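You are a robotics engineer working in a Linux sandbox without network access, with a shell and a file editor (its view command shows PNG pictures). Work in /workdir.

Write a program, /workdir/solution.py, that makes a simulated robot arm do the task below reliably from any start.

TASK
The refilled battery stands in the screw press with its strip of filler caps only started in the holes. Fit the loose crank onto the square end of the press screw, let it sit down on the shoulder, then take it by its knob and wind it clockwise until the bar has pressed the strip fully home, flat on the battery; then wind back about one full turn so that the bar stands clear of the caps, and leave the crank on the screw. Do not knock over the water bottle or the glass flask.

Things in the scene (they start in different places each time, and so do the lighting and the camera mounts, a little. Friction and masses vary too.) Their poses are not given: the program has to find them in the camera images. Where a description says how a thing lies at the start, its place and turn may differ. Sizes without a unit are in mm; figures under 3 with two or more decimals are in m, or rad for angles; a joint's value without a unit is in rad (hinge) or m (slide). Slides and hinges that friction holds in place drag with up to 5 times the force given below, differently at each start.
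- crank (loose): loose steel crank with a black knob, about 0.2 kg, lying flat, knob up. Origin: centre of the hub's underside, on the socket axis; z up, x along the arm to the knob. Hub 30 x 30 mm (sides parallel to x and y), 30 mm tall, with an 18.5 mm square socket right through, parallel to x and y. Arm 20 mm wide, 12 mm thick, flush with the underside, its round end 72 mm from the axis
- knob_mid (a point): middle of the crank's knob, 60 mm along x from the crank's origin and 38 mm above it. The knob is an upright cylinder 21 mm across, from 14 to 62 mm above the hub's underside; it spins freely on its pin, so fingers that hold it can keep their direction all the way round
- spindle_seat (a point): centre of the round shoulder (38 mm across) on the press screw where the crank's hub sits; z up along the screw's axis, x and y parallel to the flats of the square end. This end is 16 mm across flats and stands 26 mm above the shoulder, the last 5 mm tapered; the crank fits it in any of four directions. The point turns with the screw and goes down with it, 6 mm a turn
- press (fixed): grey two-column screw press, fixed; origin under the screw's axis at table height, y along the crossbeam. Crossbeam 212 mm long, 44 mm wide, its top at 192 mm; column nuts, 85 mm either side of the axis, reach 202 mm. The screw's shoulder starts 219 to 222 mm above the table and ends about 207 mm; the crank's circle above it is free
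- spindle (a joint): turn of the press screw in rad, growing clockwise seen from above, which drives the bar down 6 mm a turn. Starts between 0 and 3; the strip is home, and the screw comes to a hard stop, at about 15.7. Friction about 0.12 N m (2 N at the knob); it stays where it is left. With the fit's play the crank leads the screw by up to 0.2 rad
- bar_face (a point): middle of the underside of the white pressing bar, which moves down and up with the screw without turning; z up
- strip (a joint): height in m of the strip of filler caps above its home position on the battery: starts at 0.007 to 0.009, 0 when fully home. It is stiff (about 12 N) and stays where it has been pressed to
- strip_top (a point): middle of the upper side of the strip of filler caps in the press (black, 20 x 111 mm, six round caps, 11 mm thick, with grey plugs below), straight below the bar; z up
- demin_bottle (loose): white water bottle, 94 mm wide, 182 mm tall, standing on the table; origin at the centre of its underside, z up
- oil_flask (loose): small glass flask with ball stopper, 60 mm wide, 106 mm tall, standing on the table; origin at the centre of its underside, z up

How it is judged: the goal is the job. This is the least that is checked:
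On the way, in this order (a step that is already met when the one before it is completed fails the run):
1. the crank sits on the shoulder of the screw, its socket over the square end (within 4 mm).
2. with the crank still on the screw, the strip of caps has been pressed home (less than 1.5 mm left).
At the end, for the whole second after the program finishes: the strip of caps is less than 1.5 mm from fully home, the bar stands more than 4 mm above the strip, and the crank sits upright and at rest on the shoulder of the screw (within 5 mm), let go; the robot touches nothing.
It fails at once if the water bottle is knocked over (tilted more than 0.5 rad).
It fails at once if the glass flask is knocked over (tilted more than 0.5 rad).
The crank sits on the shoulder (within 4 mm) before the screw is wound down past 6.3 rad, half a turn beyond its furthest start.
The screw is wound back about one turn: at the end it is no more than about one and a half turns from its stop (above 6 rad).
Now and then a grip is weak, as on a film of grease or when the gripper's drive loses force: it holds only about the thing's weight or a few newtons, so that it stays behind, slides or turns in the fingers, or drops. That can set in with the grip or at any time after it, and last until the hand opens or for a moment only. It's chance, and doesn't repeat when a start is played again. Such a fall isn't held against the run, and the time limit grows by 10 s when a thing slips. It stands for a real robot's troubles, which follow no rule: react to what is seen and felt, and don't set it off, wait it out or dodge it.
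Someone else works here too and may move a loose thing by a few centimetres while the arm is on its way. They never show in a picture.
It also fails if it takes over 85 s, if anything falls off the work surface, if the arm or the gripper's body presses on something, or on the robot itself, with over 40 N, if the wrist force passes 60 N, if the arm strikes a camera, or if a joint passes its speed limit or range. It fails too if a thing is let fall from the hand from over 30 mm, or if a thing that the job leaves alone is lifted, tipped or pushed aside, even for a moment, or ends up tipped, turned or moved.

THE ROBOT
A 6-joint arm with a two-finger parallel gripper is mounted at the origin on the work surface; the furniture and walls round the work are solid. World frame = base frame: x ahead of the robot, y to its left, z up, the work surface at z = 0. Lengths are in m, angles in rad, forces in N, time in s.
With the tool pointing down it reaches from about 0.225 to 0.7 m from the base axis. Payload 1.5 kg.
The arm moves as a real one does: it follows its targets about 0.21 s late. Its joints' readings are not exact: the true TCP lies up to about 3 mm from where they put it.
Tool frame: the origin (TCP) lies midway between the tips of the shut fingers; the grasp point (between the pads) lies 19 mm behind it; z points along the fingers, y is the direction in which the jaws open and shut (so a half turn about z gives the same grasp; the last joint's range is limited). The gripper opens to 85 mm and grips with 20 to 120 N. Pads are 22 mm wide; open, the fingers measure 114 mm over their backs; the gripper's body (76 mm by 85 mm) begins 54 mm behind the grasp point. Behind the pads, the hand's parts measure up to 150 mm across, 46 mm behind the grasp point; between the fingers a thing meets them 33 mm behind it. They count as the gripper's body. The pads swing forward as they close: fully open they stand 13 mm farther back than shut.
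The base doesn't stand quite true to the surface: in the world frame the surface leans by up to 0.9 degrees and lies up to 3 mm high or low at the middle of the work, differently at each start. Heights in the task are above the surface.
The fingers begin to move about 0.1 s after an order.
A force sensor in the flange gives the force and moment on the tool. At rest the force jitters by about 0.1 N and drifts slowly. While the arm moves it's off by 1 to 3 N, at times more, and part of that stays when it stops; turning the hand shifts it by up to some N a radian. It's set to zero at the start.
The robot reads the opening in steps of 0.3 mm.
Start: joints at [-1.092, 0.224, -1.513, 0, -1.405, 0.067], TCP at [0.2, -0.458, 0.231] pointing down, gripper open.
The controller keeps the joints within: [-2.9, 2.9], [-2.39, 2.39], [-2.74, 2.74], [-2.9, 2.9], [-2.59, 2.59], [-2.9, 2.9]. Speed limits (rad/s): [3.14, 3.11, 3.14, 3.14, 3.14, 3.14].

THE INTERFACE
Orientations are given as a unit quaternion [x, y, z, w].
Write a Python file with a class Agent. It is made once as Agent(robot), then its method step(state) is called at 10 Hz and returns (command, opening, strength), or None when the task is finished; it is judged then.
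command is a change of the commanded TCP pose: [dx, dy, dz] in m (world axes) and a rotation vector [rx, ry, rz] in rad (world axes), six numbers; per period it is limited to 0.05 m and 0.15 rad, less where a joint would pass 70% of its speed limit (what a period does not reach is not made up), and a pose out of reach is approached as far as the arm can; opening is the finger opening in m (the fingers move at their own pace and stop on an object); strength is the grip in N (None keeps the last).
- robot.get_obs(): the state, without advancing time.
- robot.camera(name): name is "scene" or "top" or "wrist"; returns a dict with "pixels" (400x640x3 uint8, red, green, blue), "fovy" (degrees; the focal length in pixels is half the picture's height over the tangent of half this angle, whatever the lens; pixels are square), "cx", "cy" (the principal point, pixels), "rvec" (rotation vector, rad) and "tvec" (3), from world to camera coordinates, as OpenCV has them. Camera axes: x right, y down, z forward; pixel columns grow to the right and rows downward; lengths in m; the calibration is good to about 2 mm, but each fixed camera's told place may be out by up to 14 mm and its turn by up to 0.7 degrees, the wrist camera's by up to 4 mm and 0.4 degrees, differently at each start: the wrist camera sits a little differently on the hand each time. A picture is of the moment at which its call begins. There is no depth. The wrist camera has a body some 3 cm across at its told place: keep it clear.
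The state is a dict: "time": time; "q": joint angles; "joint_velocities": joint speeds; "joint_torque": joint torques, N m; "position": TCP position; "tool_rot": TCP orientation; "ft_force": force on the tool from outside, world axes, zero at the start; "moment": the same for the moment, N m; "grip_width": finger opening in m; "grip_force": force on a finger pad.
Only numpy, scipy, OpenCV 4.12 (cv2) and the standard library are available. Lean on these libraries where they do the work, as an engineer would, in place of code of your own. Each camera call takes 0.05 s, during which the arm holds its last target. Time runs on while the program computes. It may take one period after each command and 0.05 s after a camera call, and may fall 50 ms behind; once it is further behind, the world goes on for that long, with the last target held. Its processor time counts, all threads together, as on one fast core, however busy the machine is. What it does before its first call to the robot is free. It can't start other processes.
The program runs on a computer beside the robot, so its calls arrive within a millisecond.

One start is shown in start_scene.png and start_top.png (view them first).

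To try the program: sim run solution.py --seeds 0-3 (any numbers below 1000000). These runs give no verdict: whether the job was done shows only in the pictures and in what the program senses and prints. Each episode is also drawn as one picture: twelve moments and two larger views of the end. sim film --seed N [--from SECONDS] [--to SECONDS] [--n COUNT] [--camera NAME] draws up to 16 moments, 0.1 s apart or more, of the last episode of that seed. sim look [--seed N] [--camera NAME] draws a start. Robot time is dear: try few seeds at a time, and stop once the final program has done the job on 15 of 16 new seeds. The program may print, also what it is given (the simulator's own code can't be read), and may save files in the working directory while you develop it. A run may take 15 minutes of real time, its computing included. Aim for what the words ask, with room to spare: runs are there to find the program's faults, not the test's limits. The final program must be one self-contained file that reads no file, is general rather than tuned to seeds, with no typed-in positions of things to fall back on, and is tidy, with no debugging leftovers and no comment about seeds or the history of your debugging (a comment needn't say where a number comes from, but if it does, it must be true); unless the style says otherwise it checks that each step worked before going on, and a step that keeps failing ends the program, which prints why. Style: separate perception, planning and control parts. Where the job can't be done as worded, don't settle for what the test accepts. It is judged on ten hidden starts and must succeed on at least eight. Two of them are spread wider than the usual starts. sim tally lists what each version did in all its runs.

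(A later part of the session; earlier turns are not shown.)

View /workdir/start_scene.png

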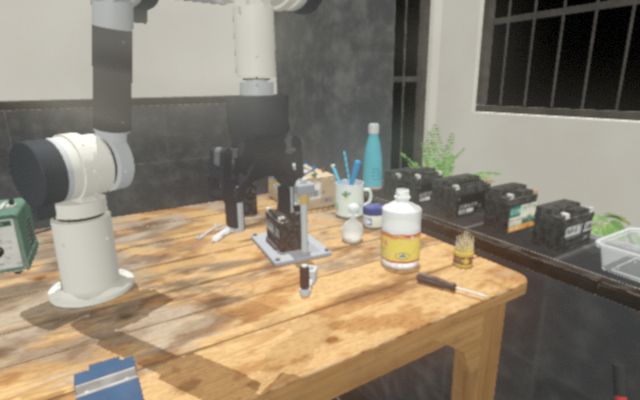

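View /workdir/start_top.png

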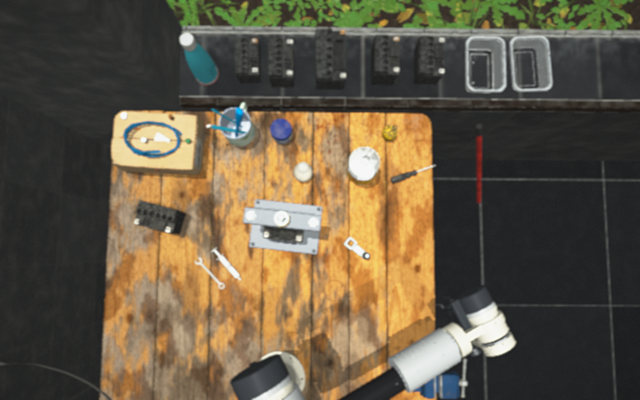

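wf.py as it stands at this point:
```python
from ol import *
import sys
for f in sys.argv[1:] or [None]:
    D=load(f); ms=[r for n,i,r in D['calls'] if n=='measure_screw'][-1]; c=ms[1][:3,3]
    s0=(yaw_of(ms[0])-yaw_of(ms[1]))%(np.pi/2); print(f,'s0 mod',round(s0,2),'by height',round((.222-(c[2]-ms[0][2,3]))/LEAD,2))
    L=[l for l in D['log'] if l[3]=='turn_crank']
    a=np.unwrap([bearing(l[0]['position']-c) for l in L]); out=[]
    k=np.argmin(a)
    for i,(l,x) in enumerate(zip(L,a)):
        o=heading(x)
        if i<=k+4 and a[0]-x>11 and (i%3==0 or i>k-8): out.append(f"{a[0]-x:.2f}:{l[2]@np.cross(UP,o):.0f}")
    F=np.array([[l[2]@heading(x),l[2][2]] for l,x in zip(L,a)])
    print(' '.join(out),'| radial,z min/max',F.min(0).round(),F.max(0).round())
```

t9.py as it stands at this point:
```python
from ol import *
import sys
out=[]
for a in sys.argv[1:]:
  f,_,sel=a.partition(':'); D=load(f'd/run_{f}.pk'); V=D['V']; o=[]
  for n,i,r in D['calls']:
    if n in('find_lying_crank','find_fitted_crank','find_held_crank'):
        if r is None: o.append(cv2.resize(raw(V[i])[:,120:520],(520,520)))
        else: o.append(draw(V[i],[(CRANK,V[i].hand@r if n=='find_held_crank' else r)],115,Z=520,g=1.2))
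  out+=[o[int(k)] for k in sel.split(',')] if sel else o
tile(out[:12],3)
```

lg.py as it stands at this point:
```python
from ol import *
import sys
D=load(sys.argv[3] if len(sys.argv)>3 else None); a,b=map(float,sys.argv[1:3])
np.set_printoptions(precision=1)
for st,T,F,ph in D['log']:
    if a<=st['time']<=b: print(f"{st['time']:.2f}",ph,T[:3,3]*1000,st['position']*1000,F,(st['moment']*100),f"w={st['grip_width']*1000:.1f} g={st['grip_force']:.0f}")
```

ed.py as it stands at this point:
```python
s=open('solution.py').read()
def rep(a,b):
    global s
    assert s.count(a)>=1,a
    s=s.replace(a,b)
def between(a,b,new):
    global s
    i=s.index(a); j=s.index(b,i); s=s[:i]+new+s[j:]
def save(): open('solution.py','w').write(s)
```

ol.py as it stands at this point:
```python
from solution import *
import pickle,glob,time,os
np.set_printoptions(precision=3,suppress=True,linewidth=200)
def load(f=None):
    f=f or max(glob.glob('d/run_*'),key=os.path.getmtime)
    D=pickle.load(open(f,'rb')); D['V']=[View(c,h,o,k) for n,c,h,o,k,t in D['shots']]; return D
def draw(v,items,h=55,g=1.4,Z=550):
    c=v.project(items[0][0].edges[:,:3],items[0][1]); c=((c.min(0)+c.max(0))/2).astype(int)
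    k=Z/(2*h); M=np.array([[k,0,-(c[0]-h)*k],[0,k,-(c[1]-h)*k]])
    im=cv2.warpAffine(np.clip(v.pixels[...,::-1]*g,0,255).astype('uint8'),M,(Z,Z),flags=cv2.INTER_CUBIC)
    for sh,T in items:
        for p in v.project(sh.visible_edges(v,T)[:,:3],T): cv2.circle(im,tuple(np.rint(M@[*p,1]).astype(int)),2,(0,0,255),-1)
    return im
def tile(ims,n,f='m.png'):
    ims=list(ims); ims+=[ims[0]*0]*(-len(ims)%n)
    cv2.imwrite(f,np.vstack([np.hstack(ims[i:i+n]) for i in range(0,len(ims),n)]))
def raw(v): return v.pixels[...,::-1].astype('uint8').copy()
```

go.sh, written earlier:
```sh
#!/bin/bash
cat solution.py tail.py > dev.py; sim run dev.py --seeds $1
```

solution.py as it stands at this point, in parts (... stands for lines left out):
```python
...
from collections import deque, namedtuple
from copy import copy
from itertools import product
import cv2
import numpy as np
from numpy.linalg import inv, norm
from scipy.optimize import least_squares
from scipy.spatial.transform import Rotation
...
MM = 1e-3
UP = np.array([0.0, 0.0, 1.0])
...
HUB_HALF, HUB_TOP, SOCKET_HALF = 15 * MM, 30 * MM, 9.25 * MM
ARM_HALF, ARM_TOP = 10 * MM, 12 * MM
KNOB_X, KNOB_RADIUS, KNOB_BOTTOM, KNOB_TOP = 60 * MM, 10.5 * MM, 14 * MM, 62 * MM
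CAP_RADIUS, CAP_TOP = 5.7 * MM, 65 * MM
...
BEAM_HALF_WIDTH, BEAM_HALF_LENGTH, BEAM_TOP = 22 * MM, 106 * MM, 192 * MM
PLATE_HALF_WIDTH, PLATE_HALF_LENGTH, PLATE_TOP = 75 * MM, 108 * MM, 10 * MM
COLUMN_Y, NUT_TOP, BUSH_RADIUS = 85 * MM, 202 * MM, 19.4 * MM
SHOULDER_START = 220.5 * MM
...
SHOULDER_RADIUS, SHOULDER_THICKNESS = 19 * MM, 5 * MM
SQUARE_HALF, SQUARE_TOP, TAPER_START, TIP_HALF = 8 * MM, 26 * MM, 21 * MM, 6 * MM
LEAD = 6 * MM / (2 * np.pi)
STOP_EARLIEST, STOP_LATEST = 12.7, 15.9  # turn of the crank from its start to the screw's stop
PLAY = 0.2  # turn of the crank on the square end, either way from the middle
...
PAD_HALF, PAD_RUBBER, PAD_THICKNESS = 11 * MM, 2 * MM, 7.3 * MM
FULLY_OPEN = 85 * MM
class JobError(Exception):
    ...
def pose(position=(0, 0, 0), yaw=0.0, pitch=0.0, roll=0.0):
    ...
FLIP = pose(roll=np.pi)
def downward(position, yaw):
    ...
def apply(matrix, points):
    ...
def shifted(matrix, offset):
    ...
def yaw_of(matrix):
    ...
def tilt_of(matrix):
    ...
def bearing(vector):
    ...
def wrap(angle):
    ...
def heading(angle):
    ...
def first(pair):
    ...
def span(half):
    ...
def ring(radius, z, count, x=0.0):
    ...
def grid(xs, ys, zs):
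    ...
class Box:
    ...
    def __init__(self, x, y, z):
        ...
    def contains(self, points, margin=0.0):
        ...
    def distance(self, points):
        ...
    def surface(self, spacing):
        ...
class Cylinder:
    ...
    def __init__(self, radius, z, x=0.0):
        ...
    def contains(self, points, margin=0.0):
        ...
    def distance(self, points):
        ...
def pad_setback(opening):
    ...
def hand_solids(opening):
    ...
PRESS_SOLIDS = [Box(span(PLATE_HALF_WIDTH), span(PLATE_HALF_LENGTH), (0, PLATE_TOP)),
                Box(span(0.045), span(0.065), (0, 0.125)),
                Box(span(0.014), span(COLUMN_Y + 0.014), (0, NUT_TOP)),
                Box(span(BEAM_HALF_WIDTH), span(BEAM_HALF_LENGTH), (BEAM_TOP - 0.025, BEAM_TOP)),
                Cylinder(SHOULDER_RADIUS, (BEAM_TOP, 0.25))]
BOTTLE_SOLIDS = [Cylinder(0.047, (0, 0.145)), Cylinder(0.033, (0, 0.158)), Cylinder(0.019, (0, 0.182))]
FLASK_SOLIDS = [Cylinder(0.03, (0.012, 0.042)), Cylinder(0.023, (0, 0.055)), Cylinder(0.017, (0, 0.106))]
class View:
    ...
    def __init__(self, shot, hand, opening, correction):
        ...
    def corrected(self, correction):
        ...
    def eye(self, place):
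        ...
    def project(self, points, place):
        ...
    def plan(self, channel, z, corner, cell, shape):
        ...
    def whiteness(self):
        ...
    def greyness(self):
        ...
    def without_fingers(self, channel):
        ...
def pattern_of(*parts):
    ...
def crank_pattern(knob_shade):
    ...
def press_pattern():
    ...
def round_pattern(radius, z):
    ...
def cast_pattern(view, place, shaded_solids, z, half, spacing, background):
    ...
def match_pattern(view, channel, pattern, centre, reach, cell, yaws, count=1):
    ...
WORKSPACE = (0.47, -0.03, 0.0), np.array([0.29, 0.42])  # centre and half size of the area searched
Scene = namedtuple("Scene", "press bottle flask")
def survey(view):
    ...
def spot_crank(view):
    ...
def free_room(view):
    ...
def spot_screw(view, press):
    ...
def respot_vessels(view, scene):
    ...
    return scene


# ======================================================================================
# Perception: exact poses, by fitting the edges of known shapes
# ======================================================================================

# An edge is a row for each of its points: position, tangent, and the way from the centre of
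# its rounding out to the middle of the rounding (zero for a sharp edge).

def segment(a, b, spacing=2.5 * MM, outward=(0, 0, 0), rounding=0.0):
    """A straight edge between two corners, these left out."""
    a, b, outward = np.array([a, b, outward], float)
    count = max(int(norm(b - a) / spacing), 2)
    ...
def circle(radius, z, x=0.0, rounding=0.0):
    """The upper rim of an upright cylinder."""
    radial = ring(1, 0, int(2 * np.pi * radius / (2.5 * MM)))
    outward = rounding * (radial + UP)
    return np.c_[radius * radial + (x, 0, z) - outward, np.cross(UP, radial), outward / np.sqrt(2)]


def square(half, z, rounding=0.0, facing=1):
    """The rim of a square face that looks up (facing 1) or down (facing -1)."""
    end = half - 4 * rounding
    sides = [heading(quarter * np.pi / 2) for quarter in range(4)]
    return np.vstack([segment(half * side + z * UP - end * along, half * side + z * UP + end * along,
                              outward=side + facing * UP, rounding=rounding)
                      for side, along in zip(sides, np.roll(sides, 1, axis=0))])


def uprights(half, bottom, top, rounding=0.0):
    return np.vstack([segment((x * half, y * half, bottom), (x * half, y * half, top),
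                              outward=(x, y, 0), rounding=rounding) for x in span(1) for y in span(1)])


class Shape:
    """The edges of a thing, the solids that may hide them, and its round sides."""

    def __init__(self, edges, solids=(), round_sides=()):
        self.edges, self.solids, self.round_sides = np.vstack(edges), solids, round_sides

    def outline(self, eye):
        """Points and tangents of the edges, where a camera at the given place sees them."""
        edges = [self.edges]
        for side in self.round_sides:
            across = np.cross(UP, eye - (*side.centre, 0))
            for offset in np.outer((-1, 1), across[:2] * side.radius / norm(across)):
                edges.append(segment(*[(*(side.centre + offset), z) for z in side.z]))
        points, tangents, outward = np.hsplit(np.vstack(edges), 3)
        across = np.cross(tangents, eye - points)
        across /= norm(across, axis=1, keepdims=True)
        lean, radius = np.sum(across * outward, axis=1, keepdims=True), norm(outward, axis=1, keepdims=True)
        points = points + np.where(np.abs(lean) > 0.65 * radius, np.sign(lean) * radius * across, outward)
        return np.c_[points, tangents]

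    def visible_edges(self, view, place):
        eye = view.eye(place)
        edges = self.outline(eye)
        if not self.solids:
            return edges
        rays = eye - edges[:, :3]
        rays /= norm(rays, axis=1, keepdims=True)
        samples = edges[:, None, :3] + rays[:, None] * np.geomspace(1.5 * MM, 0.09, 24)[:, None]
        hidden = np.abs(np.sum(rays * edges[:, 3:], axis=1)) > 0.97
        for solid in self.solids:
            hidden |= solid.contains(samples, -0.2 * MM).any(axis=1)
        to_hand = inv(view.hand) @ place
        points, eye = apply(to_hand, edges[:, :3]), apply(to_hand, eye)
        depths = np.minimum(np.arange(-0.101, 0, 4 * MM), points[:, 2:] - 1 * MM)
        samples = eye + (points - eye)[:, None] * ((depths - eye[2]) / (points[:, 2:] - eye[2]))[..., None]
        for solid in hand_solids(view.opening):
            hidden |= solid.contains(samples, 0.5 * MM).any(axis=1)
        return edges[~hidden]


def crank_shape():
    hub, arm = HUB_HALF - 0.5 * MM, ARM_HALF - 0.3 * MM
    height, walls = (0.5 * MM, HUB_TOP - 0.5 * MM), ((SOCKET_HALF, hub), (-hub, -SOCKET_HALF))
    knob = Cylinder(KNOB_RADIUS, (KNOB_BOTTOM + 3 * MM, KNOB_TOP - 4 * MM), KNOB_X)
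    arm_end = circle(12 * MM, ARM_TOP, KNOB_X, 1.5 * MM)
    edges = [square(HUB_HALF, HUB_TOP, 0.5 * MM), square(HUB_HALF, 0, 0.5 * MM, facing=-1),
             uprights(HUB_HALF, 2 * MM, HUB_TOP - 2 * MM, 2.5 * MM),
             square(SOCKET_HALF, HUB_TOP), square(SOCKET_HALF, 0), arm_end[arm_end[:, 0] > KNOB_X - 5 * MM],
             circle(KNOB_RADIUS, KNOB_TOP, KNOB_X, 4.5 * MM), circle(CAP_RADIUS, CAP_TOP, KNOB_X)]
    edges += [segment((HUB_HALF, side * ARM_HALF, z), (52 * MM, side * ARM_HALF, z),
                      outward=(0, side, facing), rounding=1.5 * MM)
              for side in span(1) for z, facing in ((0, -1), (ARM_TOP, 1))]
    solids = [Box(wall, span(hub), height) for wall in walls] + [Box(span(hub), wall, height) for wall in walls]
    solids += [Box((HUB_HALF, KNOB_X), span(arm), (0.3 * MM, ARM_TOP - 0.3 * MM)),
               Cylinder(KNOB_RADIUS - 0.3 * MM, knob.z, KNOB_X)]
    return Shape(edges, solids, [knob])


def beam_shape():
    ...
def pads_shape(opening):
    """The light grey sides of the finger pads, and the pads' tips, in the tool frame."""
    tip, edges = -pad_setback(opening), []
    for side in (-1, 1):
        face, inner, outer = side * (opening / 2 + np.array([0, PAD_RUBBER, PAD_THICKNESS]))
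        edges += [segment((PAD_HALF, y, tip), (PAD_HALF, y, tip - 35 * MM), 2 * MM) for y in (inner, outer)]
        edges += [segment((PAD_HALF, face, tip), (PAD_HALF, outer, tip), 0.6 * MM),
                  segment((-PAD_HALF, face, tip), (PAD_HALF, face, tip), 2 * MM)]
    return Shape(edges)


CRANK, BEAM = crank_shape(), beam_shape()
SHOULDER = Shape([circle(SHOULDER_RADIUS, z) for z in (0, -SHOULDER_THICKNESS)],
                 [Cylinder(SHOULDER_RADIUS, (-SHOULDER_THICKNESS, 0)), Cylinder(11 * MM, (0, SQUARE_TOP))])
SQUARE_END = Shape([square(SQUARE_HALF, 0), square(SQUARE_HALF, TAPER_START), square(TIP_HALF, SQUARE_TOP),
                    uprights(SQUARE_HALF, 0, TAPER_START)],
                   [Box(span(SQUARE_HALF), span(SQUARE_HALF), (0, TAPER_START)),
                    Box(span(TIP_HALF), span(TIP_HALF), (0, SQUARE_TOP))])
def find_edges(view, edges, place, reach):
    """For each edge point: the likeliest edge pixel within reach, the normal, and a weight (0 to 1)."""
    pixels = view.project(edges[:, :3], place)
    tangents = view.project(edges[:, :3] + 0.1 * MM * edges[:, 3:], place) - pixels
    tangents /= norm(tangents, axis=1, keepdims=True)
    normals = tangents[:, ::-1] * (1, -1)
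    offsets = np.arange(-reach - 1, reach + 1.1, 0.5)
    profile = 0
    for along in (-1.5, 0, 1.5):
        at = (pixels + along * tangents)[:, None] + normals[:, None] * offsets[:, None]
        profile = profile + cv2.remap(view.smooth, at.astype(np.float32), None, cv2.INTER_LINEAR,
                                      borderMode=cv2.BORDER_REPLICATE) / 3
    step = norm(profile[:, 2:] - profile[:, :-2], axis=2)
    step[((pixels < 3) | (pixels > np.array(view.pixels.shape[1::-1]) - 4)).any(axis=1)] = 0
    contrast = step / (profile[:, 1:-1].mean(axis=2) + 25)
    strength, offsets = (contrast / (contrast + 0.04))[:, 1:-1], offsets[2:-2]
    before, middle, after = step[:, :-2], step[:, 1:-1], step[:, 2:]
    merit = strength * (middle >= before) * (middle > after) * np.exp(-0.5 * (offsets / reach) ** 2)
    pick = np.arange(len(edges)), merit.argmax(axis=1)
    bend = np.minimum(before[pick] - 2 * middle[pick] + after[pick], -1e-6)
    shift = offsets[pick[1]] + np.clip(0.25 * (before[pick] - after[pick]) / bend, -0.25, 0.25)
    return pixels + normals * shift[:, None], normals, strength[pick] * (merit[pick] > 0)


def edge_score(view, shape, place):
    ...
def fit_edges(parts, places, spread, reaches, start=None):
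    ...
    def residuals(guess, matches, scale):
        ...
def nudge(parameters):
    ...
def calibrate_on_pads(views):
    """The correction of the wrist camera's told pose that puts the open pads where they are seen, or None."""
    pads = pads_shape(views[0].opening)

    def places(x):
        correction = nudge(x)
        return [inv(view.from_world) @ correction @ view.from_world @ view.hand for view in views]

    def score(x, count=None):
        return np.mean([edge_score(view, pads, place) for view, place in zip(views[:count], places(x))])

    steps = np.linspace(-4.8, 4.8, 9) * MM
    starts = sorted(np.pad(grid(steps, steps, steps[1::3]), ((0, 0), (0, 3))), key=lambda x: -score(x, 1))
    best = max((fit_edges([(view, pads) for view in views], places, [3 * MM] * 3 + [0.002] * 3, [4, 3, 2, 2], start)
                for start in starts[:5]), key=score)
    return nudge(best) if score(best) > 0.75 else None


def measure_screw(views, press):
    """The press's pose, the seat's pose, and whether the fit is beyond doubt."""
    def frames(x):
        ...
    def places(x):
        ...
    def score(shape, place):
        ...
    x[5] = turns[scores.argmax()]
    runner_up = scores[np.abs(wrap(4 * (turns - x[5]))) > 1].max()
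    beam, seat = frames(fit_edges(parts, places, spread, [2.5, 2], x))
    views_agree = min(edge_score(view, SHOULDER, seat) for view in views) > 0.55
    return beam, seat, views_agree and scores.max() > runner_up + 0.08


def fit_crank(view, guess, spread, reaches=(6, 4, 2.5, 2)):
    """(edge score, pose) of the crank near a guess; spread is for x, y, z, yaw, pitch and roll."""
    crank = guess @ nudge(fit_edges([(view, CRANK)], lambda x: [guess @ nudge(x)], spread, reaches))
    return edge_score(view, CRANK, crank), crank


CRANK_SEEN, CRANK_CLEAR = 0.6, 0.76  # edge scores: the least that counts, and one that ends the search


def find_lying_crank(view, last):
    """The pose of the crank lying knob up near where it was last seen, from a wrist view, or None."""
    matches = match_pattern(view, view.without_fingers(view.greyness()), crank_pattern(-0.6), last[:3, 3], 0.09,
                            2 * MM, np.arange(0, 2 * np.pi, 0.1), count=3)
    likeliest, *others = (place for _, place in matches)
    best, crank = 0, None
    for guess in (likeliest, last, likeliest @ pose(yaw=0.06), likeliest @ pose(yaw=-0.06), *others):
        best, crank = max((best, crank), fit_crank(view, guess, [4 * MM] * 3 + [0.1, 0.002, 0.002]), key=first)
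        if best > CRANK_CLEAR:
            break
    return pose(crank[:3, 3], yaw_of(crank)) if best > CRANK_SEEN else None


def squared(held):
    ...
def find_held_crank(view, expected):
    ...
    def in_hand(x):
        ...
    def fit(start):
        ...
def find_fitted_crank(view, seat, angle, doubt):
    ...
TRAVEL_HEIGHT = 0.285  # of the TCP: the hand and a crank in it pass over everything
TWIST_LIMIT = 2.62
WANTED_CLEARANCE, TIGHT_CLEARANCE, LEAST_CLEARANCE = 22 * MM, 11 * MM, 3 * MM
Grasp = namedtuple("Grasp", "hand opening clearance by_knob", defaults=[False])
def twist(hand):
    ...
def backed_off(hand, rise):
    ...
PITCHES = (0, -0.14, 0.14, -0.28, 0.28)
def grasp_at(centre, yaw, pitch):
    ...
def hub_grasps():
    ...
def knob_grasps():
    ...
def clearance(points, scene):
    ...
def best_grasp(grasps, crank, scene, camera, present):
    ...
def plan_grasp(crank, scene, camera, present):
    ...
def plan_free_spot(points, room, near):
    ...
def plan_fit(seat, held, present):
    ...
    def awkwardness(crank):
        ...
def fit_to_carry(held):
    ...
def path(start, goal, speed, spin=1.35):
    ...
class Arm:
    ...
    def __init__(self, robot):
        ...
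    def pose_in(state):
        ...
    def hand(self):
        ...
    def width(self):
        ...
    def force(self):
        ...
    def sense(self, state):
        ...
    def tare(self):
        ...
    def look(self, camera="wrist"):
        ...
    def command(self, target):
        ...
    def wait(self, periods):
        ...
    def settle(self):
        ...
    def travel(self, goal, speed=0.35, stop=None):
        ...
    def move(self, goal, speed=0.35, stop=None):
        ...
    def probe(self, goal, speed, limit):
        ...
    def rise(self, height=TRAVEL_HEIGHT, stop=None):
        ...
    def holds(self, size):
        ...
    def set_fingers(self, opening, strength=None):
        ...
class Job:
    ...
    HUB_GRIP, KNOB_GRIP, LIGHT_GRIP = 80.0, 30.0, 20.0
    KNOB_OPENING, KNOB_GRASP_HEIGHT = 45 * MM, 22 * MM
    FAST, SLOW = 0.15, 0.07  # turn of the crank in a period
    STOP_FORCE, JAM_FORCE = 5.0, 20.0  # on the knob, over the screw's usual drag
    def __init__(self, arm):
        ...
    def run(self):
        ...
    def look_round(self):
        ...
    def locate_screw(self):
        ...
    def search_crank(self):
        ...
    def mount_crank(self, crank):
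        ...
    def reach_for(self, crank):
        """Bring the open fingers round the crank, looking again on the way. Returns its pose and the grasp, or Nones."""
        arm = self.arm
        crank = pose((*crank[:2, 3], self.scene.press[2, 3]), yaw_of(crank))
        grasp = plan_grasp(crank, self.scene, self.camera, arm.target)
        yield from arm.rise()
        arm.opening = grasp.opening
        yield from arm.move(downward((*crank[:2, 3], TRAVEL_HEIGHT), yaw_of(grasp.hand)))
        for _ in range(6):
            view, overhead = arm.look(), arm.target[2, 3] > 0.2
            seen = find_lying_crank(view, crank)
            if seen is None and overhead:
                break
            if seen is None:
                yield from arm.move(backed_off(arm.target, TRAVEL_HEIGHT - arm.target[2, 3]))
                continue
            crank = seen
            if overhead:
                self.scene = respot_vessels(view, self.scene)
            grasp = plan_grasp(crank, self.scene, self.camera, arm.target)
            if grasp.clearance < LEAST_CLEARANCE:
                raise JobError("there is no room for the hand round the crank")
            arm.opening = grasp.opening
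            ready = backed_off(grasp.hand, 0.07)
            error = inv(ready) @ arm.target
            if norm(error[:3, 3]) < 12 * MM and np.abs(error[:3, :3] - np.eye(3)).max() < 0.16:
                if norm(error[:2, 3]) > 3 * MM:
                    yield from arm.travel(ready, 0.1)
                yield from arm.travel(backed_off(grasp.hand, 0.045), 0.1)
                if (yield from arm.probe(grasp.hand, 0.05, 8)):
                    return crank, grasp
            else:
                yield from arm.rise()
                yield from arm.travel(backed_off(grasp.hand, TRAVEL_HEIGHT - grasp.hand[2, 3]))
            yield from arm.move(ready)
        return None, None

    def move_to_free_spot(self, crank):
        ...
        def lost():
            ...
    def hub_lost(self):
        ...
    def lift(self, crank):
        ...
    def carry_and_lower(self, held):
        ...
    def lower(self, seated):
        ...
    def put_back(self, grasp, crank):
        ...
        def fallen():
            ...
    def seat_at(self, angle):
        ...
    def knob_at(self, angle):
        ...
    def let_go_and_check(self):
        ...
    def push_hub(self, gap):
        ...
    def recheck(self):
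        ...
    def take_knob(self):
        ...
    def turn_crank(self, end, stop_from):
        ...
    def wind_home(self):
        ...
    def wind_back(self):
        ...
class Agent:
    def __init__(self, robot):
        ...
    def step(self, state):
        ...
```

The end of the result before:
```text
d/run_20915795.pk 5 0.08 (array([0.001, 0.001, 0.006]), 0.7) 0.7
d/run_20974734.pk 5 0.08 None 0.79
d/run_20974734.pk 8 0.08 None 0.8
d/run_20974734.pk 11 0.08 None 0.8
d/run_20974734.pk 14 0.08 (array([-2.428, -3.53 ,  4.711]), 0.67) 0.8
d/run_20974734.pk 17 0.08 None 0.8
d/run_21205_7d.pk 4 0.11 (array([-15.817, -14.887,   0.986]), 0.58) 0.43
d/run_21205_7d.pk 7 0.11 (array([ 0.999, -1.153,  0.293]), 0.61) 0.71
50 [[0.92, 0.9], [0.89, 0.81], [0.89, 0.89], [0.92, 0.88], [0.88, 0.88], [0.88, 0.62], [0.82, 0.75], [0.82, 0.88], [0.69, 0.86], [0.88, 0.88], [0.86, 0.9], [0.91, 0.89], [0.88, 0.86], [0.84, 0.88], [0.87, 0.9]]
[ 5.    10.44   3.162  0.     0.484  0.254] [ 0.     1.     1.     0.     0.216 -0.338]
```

```bash
cd /workdir; ./go.sh 6,7,9,11 | grep -v drawn;  python3 wf.py $(ls -t d/run_* | head -4)
```

```text
seed 6: ran (12.06 s, 2.01 s of it while the program computed)
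  peaks (forces smoothed over 0.04 s; joint_speed as a share of its limit): {'wrist_N': 1.13, 'joint_speed': 0.4}
  printed:
    4.4 calibrate_on_pads [ 0.32 2.24 3.85 -0.  0.  -0. ] sc=0.83 n=255  cpu=0.22
    4.4 measure_screw ([474.86 21.02  2.85 -0.07  0.   0. ], [474.86 21.02 218.64 -0.48  0.   0. ], False) sc=0.70 n=62 sq 0.52 med 0.47 s0mod 0.40 cpu=0.20
    6.2 calibrate_on_pads [ 0.27 2.14 3.95 -0.  0.  -0. ] sc=0.82 n=261  cpu=0.30
    6.2 measure_screw ([474.05 19.42  1.96 -0.07  0.   0. ], [474.05 19.42 222.64 -0.53  0.   0. ], False) sc=0.86 n=93 sq 0.53 med 0.45 s0mod 0.46 cpu=0.32
    9.9 calibrate_on_pads [ 0.26 2.11 3.95 -0.  0.  -0. ] sc=0.83 n=267  cpu=0.30
    9.9 measure_screw ([473.19 20.64 -0.07 -0.07  0.   0. ], [473.19 20.64 217.1  -0.23  0.   0. ], False) sc=0.62 n=124 sq 0.47 med 0.44 s0mod 0.16 cpu=0.40
    Stopped: the finger pads or the screw's square end could not be made out from four sides.
    saved d/run_21346_fd.pk
seed 7: ran (48.14 s, 0.99 s of it while the program computed)
  peaks (forces smoothed over 0.04 s; joint_speed as a share of its limit): {'wrist_N': 19.27, 'joint_speed': 0.4}
  printed:
    4.5 calibrate_on_pads [-0.83 -0.02 -2.4 -0.  0.  -0. ] sc=0.89 n=255  cpu=0.21
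    4.5 measure_screw ([450.61 48.2  -3.55 -0.16  0.   0. ], [450.61 48.2 218.58 -0.97  0.   0. ], True) sc=0.90 n=62 sq 0.80 med 0.42 s0mod 0.81 cpu=0.21
    6.8 find_lying_crank [ 415.78 -265.99  -5.4  -1.41  0.   0. ] sc=0.86 n=1  cpu=0.09
    8.6 find_lying_crank [ 416.87 -265.02  -4.78  -1.42  0.   0. ] sc=0.82 n=2  cpu=0.15
    10.6 - 11.1 JOB lift None  w=29.5 g=25
    11.1 - 11.6 JOB put_back True  w=38.2 g=0
    13.2 find_lying_crank [ 415.03 -265.29  -3.6  -1.43  0.   0. ] sc=0.87 n=1  cpu=0.11
    14.9 find_lying_crank [ 415.69 -264.36  -4.64  -1.42  0.   0. ] sc=0.81 n=1  cpu=0.09
    18.1 find_held_crank [-5.11 -0.  9.37 0.  -0.03 -0. ] sc=0.81 n=1  cpu=0.06
    16.9 - 18.1 JOB lift [-5.11 -0.  9.37 0.  -0.03 -0. ]  w=28.5 g=80
    20.9 find_held_crank [-5.43 0.  9.62 0.  -0.03 -0. ] sc=0.73 n=1  cpu=0.06
    20.9 - 23.4 JOB lower -0.000 turned 0.00 free -0.97 drag 0.0 w=28.5 g=82
    18.1 - 23.4 JOB carry_and_lower True turned 0.00 free -0.97 drag 0.0 w=28.5 g=82
    24.9 find_fitted_crank [450.68 48.49 218.64 -0.99  0.03  0.01] sc=0.79 n=26 rel [0.07 0.3  0.06] cpu=0.18
    26.9 - 39.1 JOB turn_crank stopped turned 14.68 free 13.72 drag 3.1 w=20.1 g=32
    39.1 - 44.9 JOB turn_crank done turned 7.05 free 7.38 drag 3.2 w=20.1 g=31
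    46.1 find_fitted_crank [449.97 48.64 210.66 -1.75  0.02 -0. ] sc=0.82 n=26 rel [-0.64  0.44 -1.19] cpu=0.20
    saved d/run_21346_f3.pk
seed 9: ran (68.11 s, 2.46 s of it while the program computed)
  peaks (forces smoothed over 0.04 s; joint_speed as a share of its limit): {'wrist_N': 31.91, 'joint_speed': 0.41}; upsets: ['crank was moved 22 mm at 7.6 s']
  printed:
    4.5 calibrate_on_pads [ 2.19 0.23 -2.22 -0.  -0.  0. ] sc=0.89 n=255  cpu=0.22
    4.5 measure_screw ([477.51 31.33 -6.93  0.17  0.   0. ], [477.51 31.33 215.55  0.09  0.   0. ], True) sc=0.85 n=62 sq 0.79 med 0.45 s0mod 0.08 cpu=0.20
    4.5 plan_grasp ([618.81 -91.67 35.17 -0.52 -0.14 -0. ], 0.032, 0.016, True)   cpu=0.11
    6.4 find_lying_crank [ 554.19 -134.97  -5.1   0.6   0.   0. ] sc=0.87 n=1  cpu=0.09
    6.4 plan_grasp ([ 604.81 -101.76  37.   -0.58  -0.14  -0. ], 0.032, 0.015, True)   cpu=0.11
    8.3 find_lying_crank [ 536.81 -147.88  -4.01  0.65  0.   0. ] sc=0.62 n=6  cpu=0.34
    8.3 plan_grasp ([ 585.27 -112.47  38.09  -0.92  -0.14  -0. ], 0.032, 0.016, True)   cpu=0.12
    11.5 find_lying_crank [ 535.11 -145.78  -3.91  0.61  0.   0. ] sc=0.80 n=1  cpu=0.10
    11.5 plan_grasp ([ 585.56 -112.31  38.19  -0.57  -0.14  -0. ], 0.032, 0.016, True)   cpu=0.12
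    14.4 find_lying_crank [ 535.51 -145.32  -3.53  0.61  0.   0. ] sc=0.77 n=1  cpu=0.10
    14.4 plan_grasp ([ 585.93 -111.79  38.57  -0.57  -0.14  -0. ], 0.032, 0.016, True)   cpu=0.11
    16.5 - 23.1 JOB move_to_free_spot [ 460.  -238.   -3.53  0.61  0.   0. ]  w=45.1 g=0
    25.7 find_lying_crank [ 402.47 -270.03 -17.25  0.47  0.   0. ] sc=0.81 n=1  cpu=0.10
    27.5 find_lying_crank [ 404.69 -266.92  -6.74  0.47  0.   0. ] sc=0.56 n=6  cpu=0.30
    31.2 find_held_crank [-2.79 0.  4.96 -0.  -0.03 -0. ] sc=0.82 n=1  cpu=0.06
    30.0 - 31.2 JOB lift [-2.79 0.  4.96 -0.  -0.03 -0. ]  w=28.8 g=79
    33.8 find_held_crank [-2.87 0.  4.96 -0.  -0.03 -0. ] sc=0.80 n=1  cpu=0.06
    33.8 - 36.3 JOB lower 0.001 turned 0.00 free 1.66 drag 0.0 w=28.8 g=82
    31.2 - 36.3 JOB carry_and_lower True turned 0.00 free 1.66 drag 0.0 w=28.8 g=82
    37.8 find_fitted_crank None sc=0.53 n=29  cpu=0.30
    39.4 find_fitted_crank None sc=0.56 n=29  cpu=0.30
    41.0 find_fitted_crank [479.18 30.36 217.37  1.66  0.01  0.02] sc=0.83 n=26 rel [ 1.68 -0.97  1.82] cpu=0.19
    43.0 - 59.0 JOB turn_crank stopped turned 17.24 free 16.14 drag 3.0 w=20.1 g=32
    59.0 - 64.8 JOB turn_crank done turned 9.47 free 9.76 drag 3.1 w=20.1 g=33
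    66.0 find_fitted_crank [477.54 31.95 206.77 -1.6  0.  -0.01] sc=0.85 n=26 rel [0.03 0.62 0.26] cpu=0.17
    saved d/run_21346_72.pk
seed 11: ran (56.08 s, 1.23 s of it while the program computed)
  peaks (forces smoothed over 0.04 s; joint_speed as a share of its limit): {'wrist_N': 30.37, 'joint_speed': 0.4}
  printed:
    4.6 calibrate_on_pads [ 0.85 2.21 2.32 -0.01 0.  -0. ] sc=0.90 n=255  cpu=0.21
    4.6 measure_screw ([551.53 63.58 -7.12 -0.14  0.   0. ], [551.53 63.58 213.37 -0.59  0.   0. ], True) sc=0.89 n=62 sq 0.73 med 0.49 s0mod 0.45 cpu=0.20
    7.2 find_lying_crank [ 576.26 -244.91  -2.37  -2.31  0.   0. ] sc=0.92 n=1  cpu=0.09
    7.2 plan_grasp ([ 536.03 -289.42  39.63  -2.31  0.   -0. ], 0.032, 0.035, True)   cpu=0.03
    9.1 find_lying_crank [ 578.07 -243.63  -5.27  -2.3   0.   0. ] sc=0.84 n=2  cpu=0.15
    9.1 plan_grasp ([ 538.  -288.3  36.73  -2.3   0.   -0. ], 0.032, 0.033, True)   cpu=0.03
    11.1 - 17.9 JOB move_to_free_spot [ 384.  -314.   -5.27  -2.3   0.   0. ]  w=45.1 g=0
    19.5 find_lying_crank [ 431.45 -275.64 -13.18  -2.49  0.   0. ] sc=0.84 n=1  cpu=0.10
    21.5 find_lying_crank [ 433.09 -276.09  -8.68  -2.5   0.   0. ] sc=0.74 n=6  cpu=0.33
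    24.9 find_held_crank [-1.89 0.  4.46 -0.  -0.01 -0. ] sc=0.75 n=1  cpu=0.06
    23.6 - 24.9 JOB lift [-1.89 0.  4.46 -0.  -0.01 -0. ]  w=28.8 g=79
    28.1 find_held_crank [-1.79 0.  4.68 -0.  -0.01 -0. ] sc=0.73 n=1  cpu=0.06
    28.1 - 30.6 JOB lower 0.001 turned 0.00 free -0.59 drag 0.0 w=28.8 g=81
    24.9 - 30.6 JOB carry_and_lower True turned 0.00 free -0.59 drag 0.0 w=28.8 g=81
    32.1 find_fitted_crank [550.76 63.4 213.45 -0.58  0.01 -0.02] sc=0.86 n=26 rel [-0.78 -0.17  0.07] cpu=0.19
    34.1 - 47.1 JOB turn_crank stopped turned 15.14 free 14.30 drag 3.2 w=20.1 g=33
    47.1 - 52.8 JOB turn_crank done turned 7.62 free 7.96 drag 3.2 w=20.1 g=33
    54.0 find_fitted_crank [551.78 63.27 206.8  -2.  -0.  -0. ] sc=0.82 n=26 rel [ 0.24 -0.31  0.71] cpu=0.19
    saved d/run_21346_59.pk
4 run
d/run_21346_72.pk s0 mod 0.08 by height -0.51
11.06:3 11.49:3 11.96:3 12.40:2 12.70:3 12.91:2 13.13:3 13.36:3 13.58:3 13.80:3 14.01:3 14.22:2 14.43:4 14.65:3 14.87:3 15.08:3 15.29:3 15.50:3 15.71:3 15.92:3 16.11:4 16.31:5 16.50:6 16.70:7 16.89:7 16.95:8 17.02:9 17.08:8 17.15:8 17.22:9 17.29:10 17.35:9 17.34:2 17.28:-1 17.27:-0 17.27:-0 | radial,z min/max [-16.  -7.] [10. 14.]
d/run_21346_59.pk s0 mod 0.45 by height 1.58
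11.05:4 11.49:3 11.99:3 12.44:2 12.76:3 12.97:2 13.18:2 13.39:2 13.60:2 13.80:2 14.00:3 14.20:4 14.40:6 14.59:6 14.79:7 14.86:8 14.92:8 14.99:8 15.06:8 15.13:8 15.18:9 15.24:8 15.24:3 15.20:1 15.19:0 15.18:-0 | radial,z min/max [-14.  -8.] [10. 16.]
d/run_21346_f3.pk s0 mod 0.81 by height -0.14
11.06:2 11.53:3 12.00:3 12.45:3 12.75:2 12.96:3 13.16:3 13.36:3 13.57:4 13.78:5 13.99:5 14.19:6 14.33:7 14.40:7 14.47:8 14.54:9 14.60:8 14.67:8 14.73:9 14.74:7 14.72:2 14.70:1 14.69:-0 14.67:-0 | radial,z min/max [-15.  -8.] [14. 13.]
d/run_21346_fd.pk s0 mod 0.16 by height 5.06
Traceback (most recent call last):
  File "/workdir/wf.py", line 8, in <module>
    k=np.argmin(a)
ValueError: attempt to get argmin of an empty sequence
```

```bash
cd /workdir; python3 t9.py 21346_72:4,5,8,9,10 21346_59:3; python3 lg.py 35.8 37.9 d/run_21346_72.pk; python3 lg.py 21 23.1 d/run_21346_72.pk
```

View /workdir/m.png

```text
35.89 lower [477.3  34.  220.6] [477.3  33.7 226.1] [-0.7  0.4 -0.3] [-7.7 -2.6 -9.1] w=28.8 g=79
35.99 lower [477.1  34.1 219.1] [477.3  33.7 224.3] [-1.1  0.7 -0.2] [-7.2 -3.2 -9.6] w=28.8 g=79
36.09 lower [477.1  34.1 217.6] [477.4  33.7 222.8] [-0.3  0.1 -0.2] [-7.3 -3.  -8.7] w=28.8 g=79
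36.19 lower [477.1  34.1 221.9] [477.4  33.7 221.9] [-1.9  2.  11.7] [-0.2 44.9 -9.6] w=28.8 g=81
36.29  [477.1  34.1 221.9] [477.9  33.7 221.8] [-2.8  0.2 19.1] [-31.7  66.7  -9.5] w=28.8 g=82
36.39  [477.1  34.1 221.9] [477.9  33.7 221.8] [-2.7  0.2 19.1] [-34.1  64.6  -9.4] w=28.8 g=82
36.49  [477.1  34.1 221.9] [477.8  33.8 221.5] [-0.1  0.5  3. ] [-3.8 -5.5 -8.5] w=37.8 g=0
36.59  [477.2  33.6 239.1] [477.8  33.8 221.5] [-0.3  0.5  2.6] [-3.4 -3.1 -8.9] w=37.8 g=0
36.69  [477.3  32.5 273.4] [477.8  33.8 221.5] [-0.2  0.6  2.3] [-3.2 -3.3 -9.5] w=37.8 g=0
36.79  [477.3  32.  290.6] [475.1  33.5 224. ] [0.1 0.3 0.2] [-2.2 -1.1 -7.9] w=37.8 g=0
36.89  [476.8  38.6 290.6] [475.4  33.6 240.5] [0.9 0.7 0.3] [-1.5 -5.4 -8.5] w=37.8 g=0
36.99  [475.6  51.7 290.6] [477.3  33.9 263.6] [-0.2  0.2  3.1] [-2.  -5.3 -7.7] w=37.8 g=0
37.09  [473.9  71.4 290.6] [477.8  35.3 278.2] [-0.2 -0.   2.7] [-6.5 -5.9 -8.6] w=45.1 g=0
37.19  [472.7  84.5 290.6] [476.4  42.8 284.2] [-0.5 -1.   2.3] [-4.6 -3.7 -8.3] w=45.1 g=0
37.29  [472.1  91.1 290.6] [475.1  55.3 287.1] [0.4 0.7 3.2] [-4.4 -3.3 -7.7] w=45.1 g=0
37.39  [472.1  91.1 290.6] [473.6  70.4 288.5] [0.5 0.4 2.2] [ 1.6 -4.  -7. ] w=45.1 g=0
37.49  [472.1  91.1 290.6] [472.4  82.  289.8] [1.2 0.2 1.5] [ 5.  -2.6 -7.4] w=45.1 g=0
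37.59  [472.1  91.1 290.6] [472.   88.  291.2] [-0.5  0.7  1.4] [ 2.9 -4.3 -8.1] w=45.1 g=0
37.69  [472.1  91.1 290.6] [472.   90.  291.8] [0.1 0.3 1.3] [ 2.3 -5.5 -6.7] w=45.1 g=0
37.79  [472.1  91.1 290.6] [472.   90.4 292.1] [0.3 0.4 1.4] [ 1.2 -3.6 -7.4] w=45.1 g=0
21.07 move_to_free_spot [ 461.2 -238.8   63.6] [ 461.9 -238.6   66.1] [-0.3 -0.2 -3. ] [12.8  4.4  0.1] w=17.7 g=78
21.17 move_to_free_spot [ 461.2 -238.8   62.8] [ 461.7 -238.8   65.3] [0. 0. 0.] [11.7  3.9  1. ] w=17.7 g=78
21.27 move_to_free_spot [ 461.2 -238.8   61.2] [ 461.6 -238.9   64.8] [-0.2 -0.1  0.2] [11.1  3.6  0.2] w=17.7 g=78
21.37 move_to_free_spot [ 461.2 -238.8   58.8] [ 461.5 -239.    64.3] [-0.1 -0.1  0.4] [11.5  3.3 -1. ] w=17.7 g=78
21.47 move_to_free_spot [ 461.2 -238.8   56.4] [ 461.5 -239.    63.2] [-0.1  0.3  1.1] [12.3  3.5 -0.5] w=17.7 g=78
21.57 move_to_free_spot [ 461.2 -238.8   54. ] [ 461.4 -239.    61.5] [ 0.1 -0.3  0.4] [11.8  3.3 -0.1] w=17.7 g=78
21.67 move_to_free_spot [ 461.2 -238.8   51.6] [ 461.3 -239.    59.3] [-0.3 -0.   1. ] [11.8  3.1  0.7] w=17.7 g=78
21.77 move_to_free_spot [ 461.2 -238.8   49.3] [ 461.3 -239.    57. ] [-0.1 -0.5  0.8] [12.9  3.6  1.6] w=17.7 g=78
21.87 move_to_free_spot [ 461.2 -238.8   46.9] [ 461.2 -239.    54.6] [ 0.1 -0.2  0.9] [11.6  3.8  0.2] w=17.7 g=78
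21.97 move_to_free_spot [ 461.2 -238.8   44.5] [ 461.3 -239.    52.3] [ 0.1 -0.4  1.1] [11.4  3.5 -0.3] w=17.7 g=78
22.07 move_to_free_spot [ 461.2 -238.8   42.1] [ 461.3 -239.    49.9] [ 0.6 -0.5  1.3] [13.3  4.8 -0.9] w=17.7 g=78
22.17 move_to_free_spot [ 461.2 -238.8   39.7] [ 461.3 -239.    47.5] [-0.1 -0.2  1.4] [13.7  3.9 -1.1] w=17.7 g=78
22.27 move_to_free_spot [ 461.2 -238.8   37.3] [ 461.3 -239.    45.1] [-0.4 -0.4  0.8] [11.9  3.8  0.8] w=17.7 g=78
22.37 move_to_free_spot [ 461.2 -238.8   35. ] [ 461.3 -239.    42.7] [ 0.5 -0.3  0.7] [11.6  2.6 -0.4] w=17.7 g=78
22.47 move_to_free_spot [ 461.8 -239.5   41.4] [ 461.8 -239.5   41.4] [-2.8  3.7 25.5] [54.5 28.   2.9] w=17.7 g=81
22.57 move_to_free_spot [ 461.8 -239.5   41.4] [ 462.7 -240.3   41.3] [-5.1  2.9 35.1] [29.4 54.2 -0.1] w=17.7 g=82
22.67 move_to_free_spot [ 461.8 -239.5   41.4] [ 462.9 -240.4   41.3] [-5.   3.  34.6] [39.8 48.8  0.2] w=17.7 g=82
22.77 move_to_free_spot [ 461.8 -239.5   41.4] [ 462.3 -240.2   40.7] [-0.8 -0.4  2.5] [ 7.1 13.2 -0. ] w=31.2 g=0
22.87 move_to_free_spot [ 461.8 -239.5   41.4] [ 462.4 -240.2   40.7] [-0.4 -0.8  3. ] [4.8 9.7 1.2] w=44.4 g=0
22.97 move_to_free_spot [ 461.8 -239.5   41.4] [ 462.4 -240.2   40.7] [-0.6 -0.3  3.1] [5.3 8.1 0.8] w=45.1 g=0
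23.07  [ 460.6 -238.7   51.5] [ 462.4 -240.2   40.7] [-0.6 -0.7  3.1] [5.3 7.3 0.6] w=45.1 g=0
```

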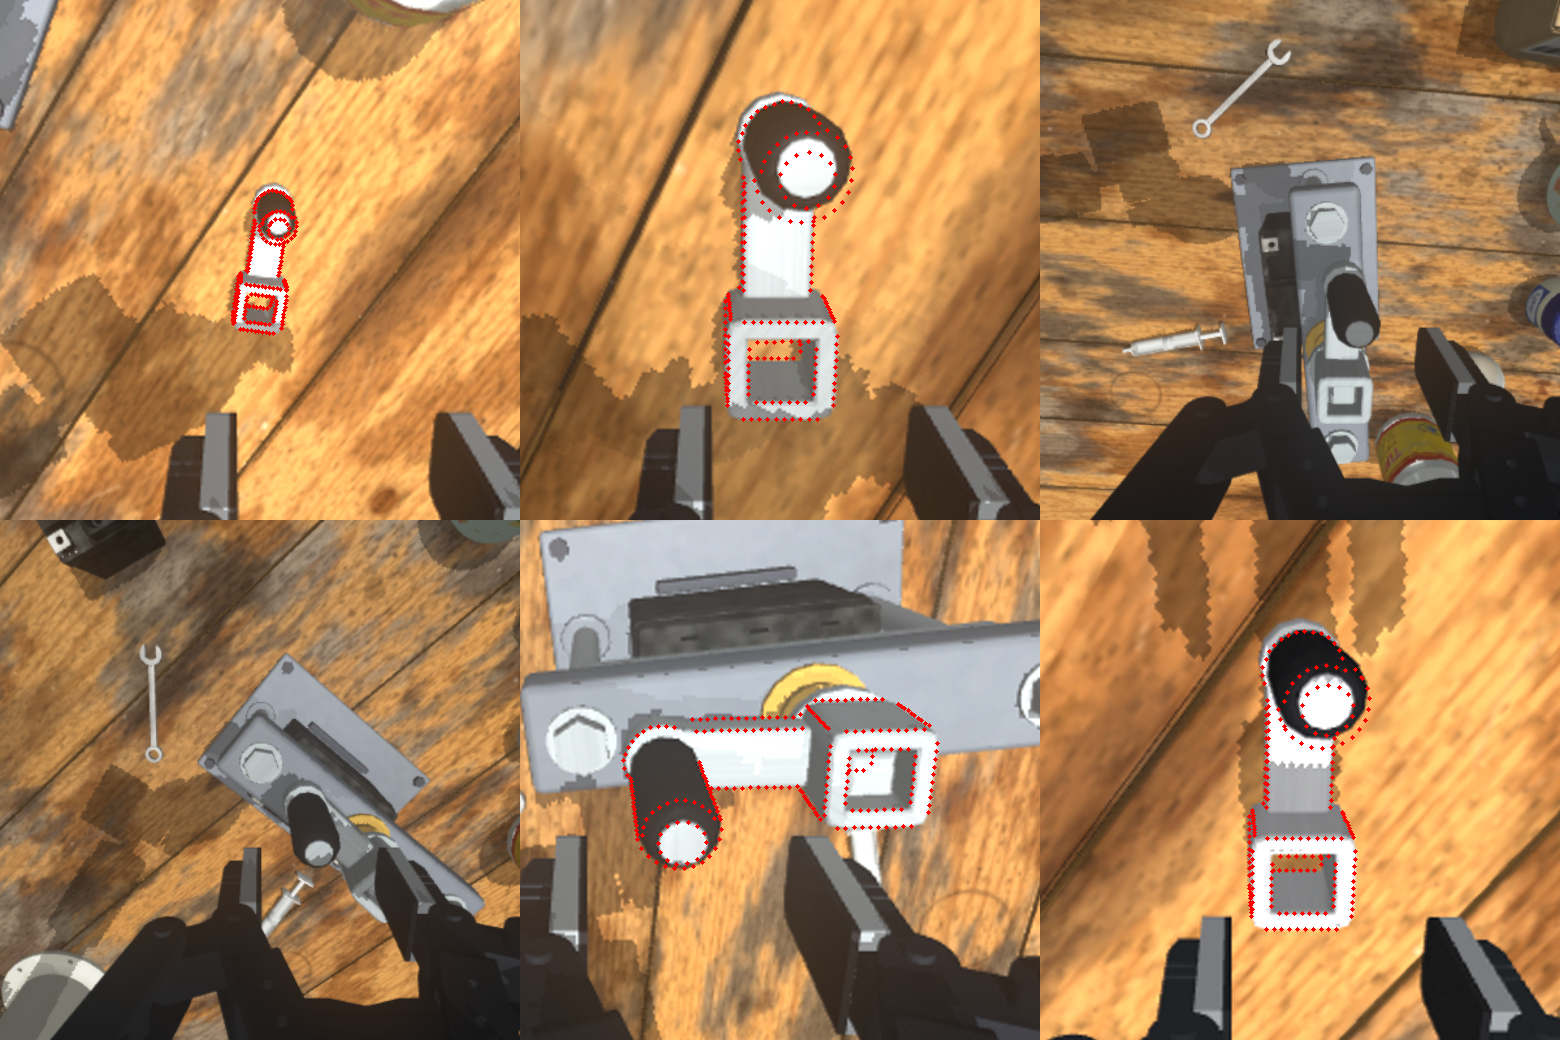

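```bash
cd /workdir; python3 - <<'E'
from ed import *
between("# An edge is a row","def square(",'''# An edge has a row for each of its points: position (3), tangent (3), the way from the centre of its
# rounding out to the middle of the rounding (3, zero for a sharp edge), and its polarity.
BRIGHT_LEFT, DARK_LEFT, EITHER = 1, -1, 0  # polarities, looking along the tangent as the camera sees it


def segment(a, b, spacing=2.5 * MM, outward=(0, 0, 0), rounding=0.0, polarity=EITHER):
    """A straight edge between two corners, these left out."""
    a, b, outward = np.array([a, b, outward], float)
    count = max(int(norm(b - a) / spacing), 2)
    points = a + np.outer((np.arange(count) + 1) / (count + 1), b - a) - rounding * outward
    rest = np.r_[(b - a) / norm(b - a), rounding * outward / np.sqrt(2), polarity]
    return np.c_[points, np.tile(rest, (count, 1))]


def circle(radius, z, x=0.0, rounding=0.0, facing=1, polarity=EITHER):
    """The upper (facing 1) or lower (facing -1) rim of an upright cylinder; from above, its inside is to the left."""
    radial = ring(1, 0, int(2 * np.pi * radius / (2 * MM)))
    outward = rounding * (radial + facing * UP)
    return np.c_[radius * radial + (x, 0, z) - outward, np.cross(UP, radial), outward / np.sqrt(2),
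                 np.full(len(radial), polarity)]


''')
rep('''    """The edges of a thing, the solids that may hide them, and its round sides."""

    def __init__(self, edges, solids=(), round_sides=()):
        self.edges, self.solids, self.round_sides = np.vstack(edges), solids, round_sides
''','''    """The edges of a thing, the solids that may hide them, and its black cylinders, whose sides show as edges."""

    def __init__(self, edges, solids=(), black_cylinders=()):
        self.edges, self.solids, self.black_cylinders = np.vstack(edges), solids, black_cylinders
''')
between("    def outline(self","    def visible_edges",'''    def outline(self, eye):
        """Points, tangents and polarities of the edges, where a camera at the given place sees them."""
        edges = [self.edges]
        for cylinder in self.black_cylinders:
            right = np.cross(UP, eye - (*cylinder.centre, 0))[:2]
            for polarity, offset in ((DARK_LEFT, right), (BRIGHT_LEFT, -right)):
                side = cylinder.centre + offset * cylinder.radius / norm(offset)
                edges.append(segment(*[(*side, z) for z in cylinder.z], polarity=polarity))
        points, tangents, outward, polarities = np.hsplit(np.vstack(edges), [3, 6, 9])
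        across = np.cross(tangents, eye - points)
        across /= norm(across, axis=1, keepdims=True)
        lean, radius = np.sum(across * outward, axis=1, keepdims=True), norm(outward, axis=1, keepdims=True)
        on_outline = np.abs(lean) > 0.65 * radius
        points = points + np.where(on_outline, np.sign(lean) * radius * across, outward)
        return np.c_[points, tangents, polarities][(on_outline | (radius < 2 * MM)).ravel()]

''')
rep("edges[:, 3:]","edges[:, 3:6]")
rep("circle(KNOB_RADIUS, KNOB_TOP, KNOB_X, 4.5 * MM), circle(CAP_RADIUS, CAP_TOP, KNOB_X)]","""circle(KNOB_RADIUS, KNOB_TOP, KNOB_X, 4.5 * MM, polarity=DARK_LEFT),
             circle(KNOB_RADIUS, KNOB_BOTTOM, KNOB_X, KB * MM, facing=-1, polarity=DARK_LEFT),
             circle(CAP_RADIUS, CAP_TOP, KNOB_X, polarity=BRIGHT_LEFT)]""")
rep("def crank_shape():","def crank_shape(KB=3):")
rep('''        edges += [segment((PAD_HALF, y, tip), (PAD_HALF, y, tip - 35 * MM), 2 * MM) for y in (inner, outer)]
''','''        edges += [segment((PAD_HALF, y, tip), (PAD_HALF, y, tip - 35 * MM), 2 * MM, polarity=polarity * side)
                  for y, polarity in ((inner, BRIGHT_LEFT), (outer, DARK_LEFT))]
''')
rep('''        edges += [segment((PAD_HALF, face, tip), (PAD_HALF, outer, tip), 0.6 * MM),
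                  segment((-PAD_HALF, face, tip), (PAD_HALF, face, tip), 2 * MM)]''','''        edges += [segment((PAD_HALF, face, tip), (PAD_HALF, outer, tip), 0.6 * MM),
                  segment((PAD_HALF, face, tip), (-PAD_HALF, face, tip), 2 * MM, polarity=DARK_LEFT * side)]''')
rep("for y, polarity in ((inner, BRIGHT_LEFT), (outer, DARK_LEFT))]","for y, polarity in ((inner, BRIGHT_LEFT), (outer, DARK_LEFT))]")
rep("    step = norm(profile[:, 2:] - profile[:, :-2], axis=2)\n","""    change = profile[:, 2:] - profile[:, :-2]
    step = norm(change, axis=2) * (change.sum(axis=2) * edges[:, 6:] >= 0)
""")
rep("    normals = tangents[:, ::-1] * (1, -1)\n","    normals = tangents[:, ::-1] * (1, -1)  # to the left\n")
rep('''    steps = np.linspace(-4.8, 4.8, 9) * MM
    starts = sorted(np.pad(grid(steps, steps, steps[1::3]), ((0, 0), (0, 3))), key=lambda x: -score(x, 1))
''','''    steps = np.linspace(-4.8, 4.8, 9) * MM
    starts = [max(np.pad(grid(steps, steps, [depth]), ((0, 0), (0, 3))), key=lambda x: score(x, 1))
              for depth in steps[::2]]
''')
rep("for start in starts[:5])","for start in starts)")
rep("def find_lying_crank(view, last):",'def find_lying_crank(view, last, height_doubt):')
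rep("[4 * MM] * 3 + [0.1, 0.002, 0.002]","[4 * MM, 4 * MM, height_doubt, 0.1, 0.002, 0.002]")
rep("find_lying_crank(view, crank)","find_lying_crank(view, crank, 0.2 * MM if overhead else 3 * MM)")
rep("reaches=(6, 4, 2.5, 2)):","):"); rep("def fit_crank(view, guess, spread, ):","def fit_crank(view, guess, spread):"); rep("lambda x: [guess @ nudge(x)], spread, reaches)","lambda x: [guess @ nudge(x)], spread, [9, 6, 4, 2.5, 2])")
save()
E
cat > t18.py <<'E'
from ol import *
import solution as S
I=np.eye(4); np.set_printoptions(precision=2)
F=sorted(glob.glob('d/run_*'))[3:]; Ds=[load(f) for f in F]
v=View(*Ds[0]['shots'][0][1:5]); k=calibrate_on_pads([v]); print(k is not None)
p=pads_shape(v.opening); v=v.corrected(Ds[0]['shots'][2][4]); E=p.edges.copy()
for sl in (slice(0,17),slice(17,34),slice(46,57)):
    for sg in (1,-1):
        p.edges=E[sl].repeat(4,0).copy(); p.edges[:,9]*=sg; print(sl,sg,E[sl][0]*1e3,round(edge_score(v,p,v.hand),2))
v,T=[(D['V'][i],r) for D in Ds for n,i,r in D['calls'] if n=='find_lying_crank' and r is not None][1]
for sg in (1,-1):
    e=CRANK.visible_edges(v,T); e=e[e[:,6]!=0]; e[:,6]*=sg; f,n,w=find_edges(v,e,T,2.5); print(sg,(w>.5).mean())
E
python3 t18.py
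```

```text
True
slice(0, 17, None) 1 [   11.     -44.68   -15.03     0.       0.   -1000.       0.       0.       0.   -1000.  ] 0.98
slice(0, 17, None) -1 [   11.     -44.68   -15.03     0.       0.   -1000.       0.       0.       0.   -1000.  ] 0.0
slice(17, 34, None) 1 [   11.     -49.98   -15.03     0.       0.   -1000.       0.       0.       0.    1000.  ] 0.96
slice(17, 34, None) -1 [   11.     -49.98   -15.03     0.       0.   -1000.       0.       0.       0.    1000.  ] 0.03
slice(46, 57, None) 1 [    9.17   -42.68   -13.09 -1000.       0.       0.       0.       0.       0.    1000.  ] 0.96
slice(46, 57, None) -1 [    9.17   -42.68   -13.09 -1000.       0.       0.       0.       0.       0.    1000.  ] 0.01
1 0.963855421686747
-1 0.3132530120481928
```

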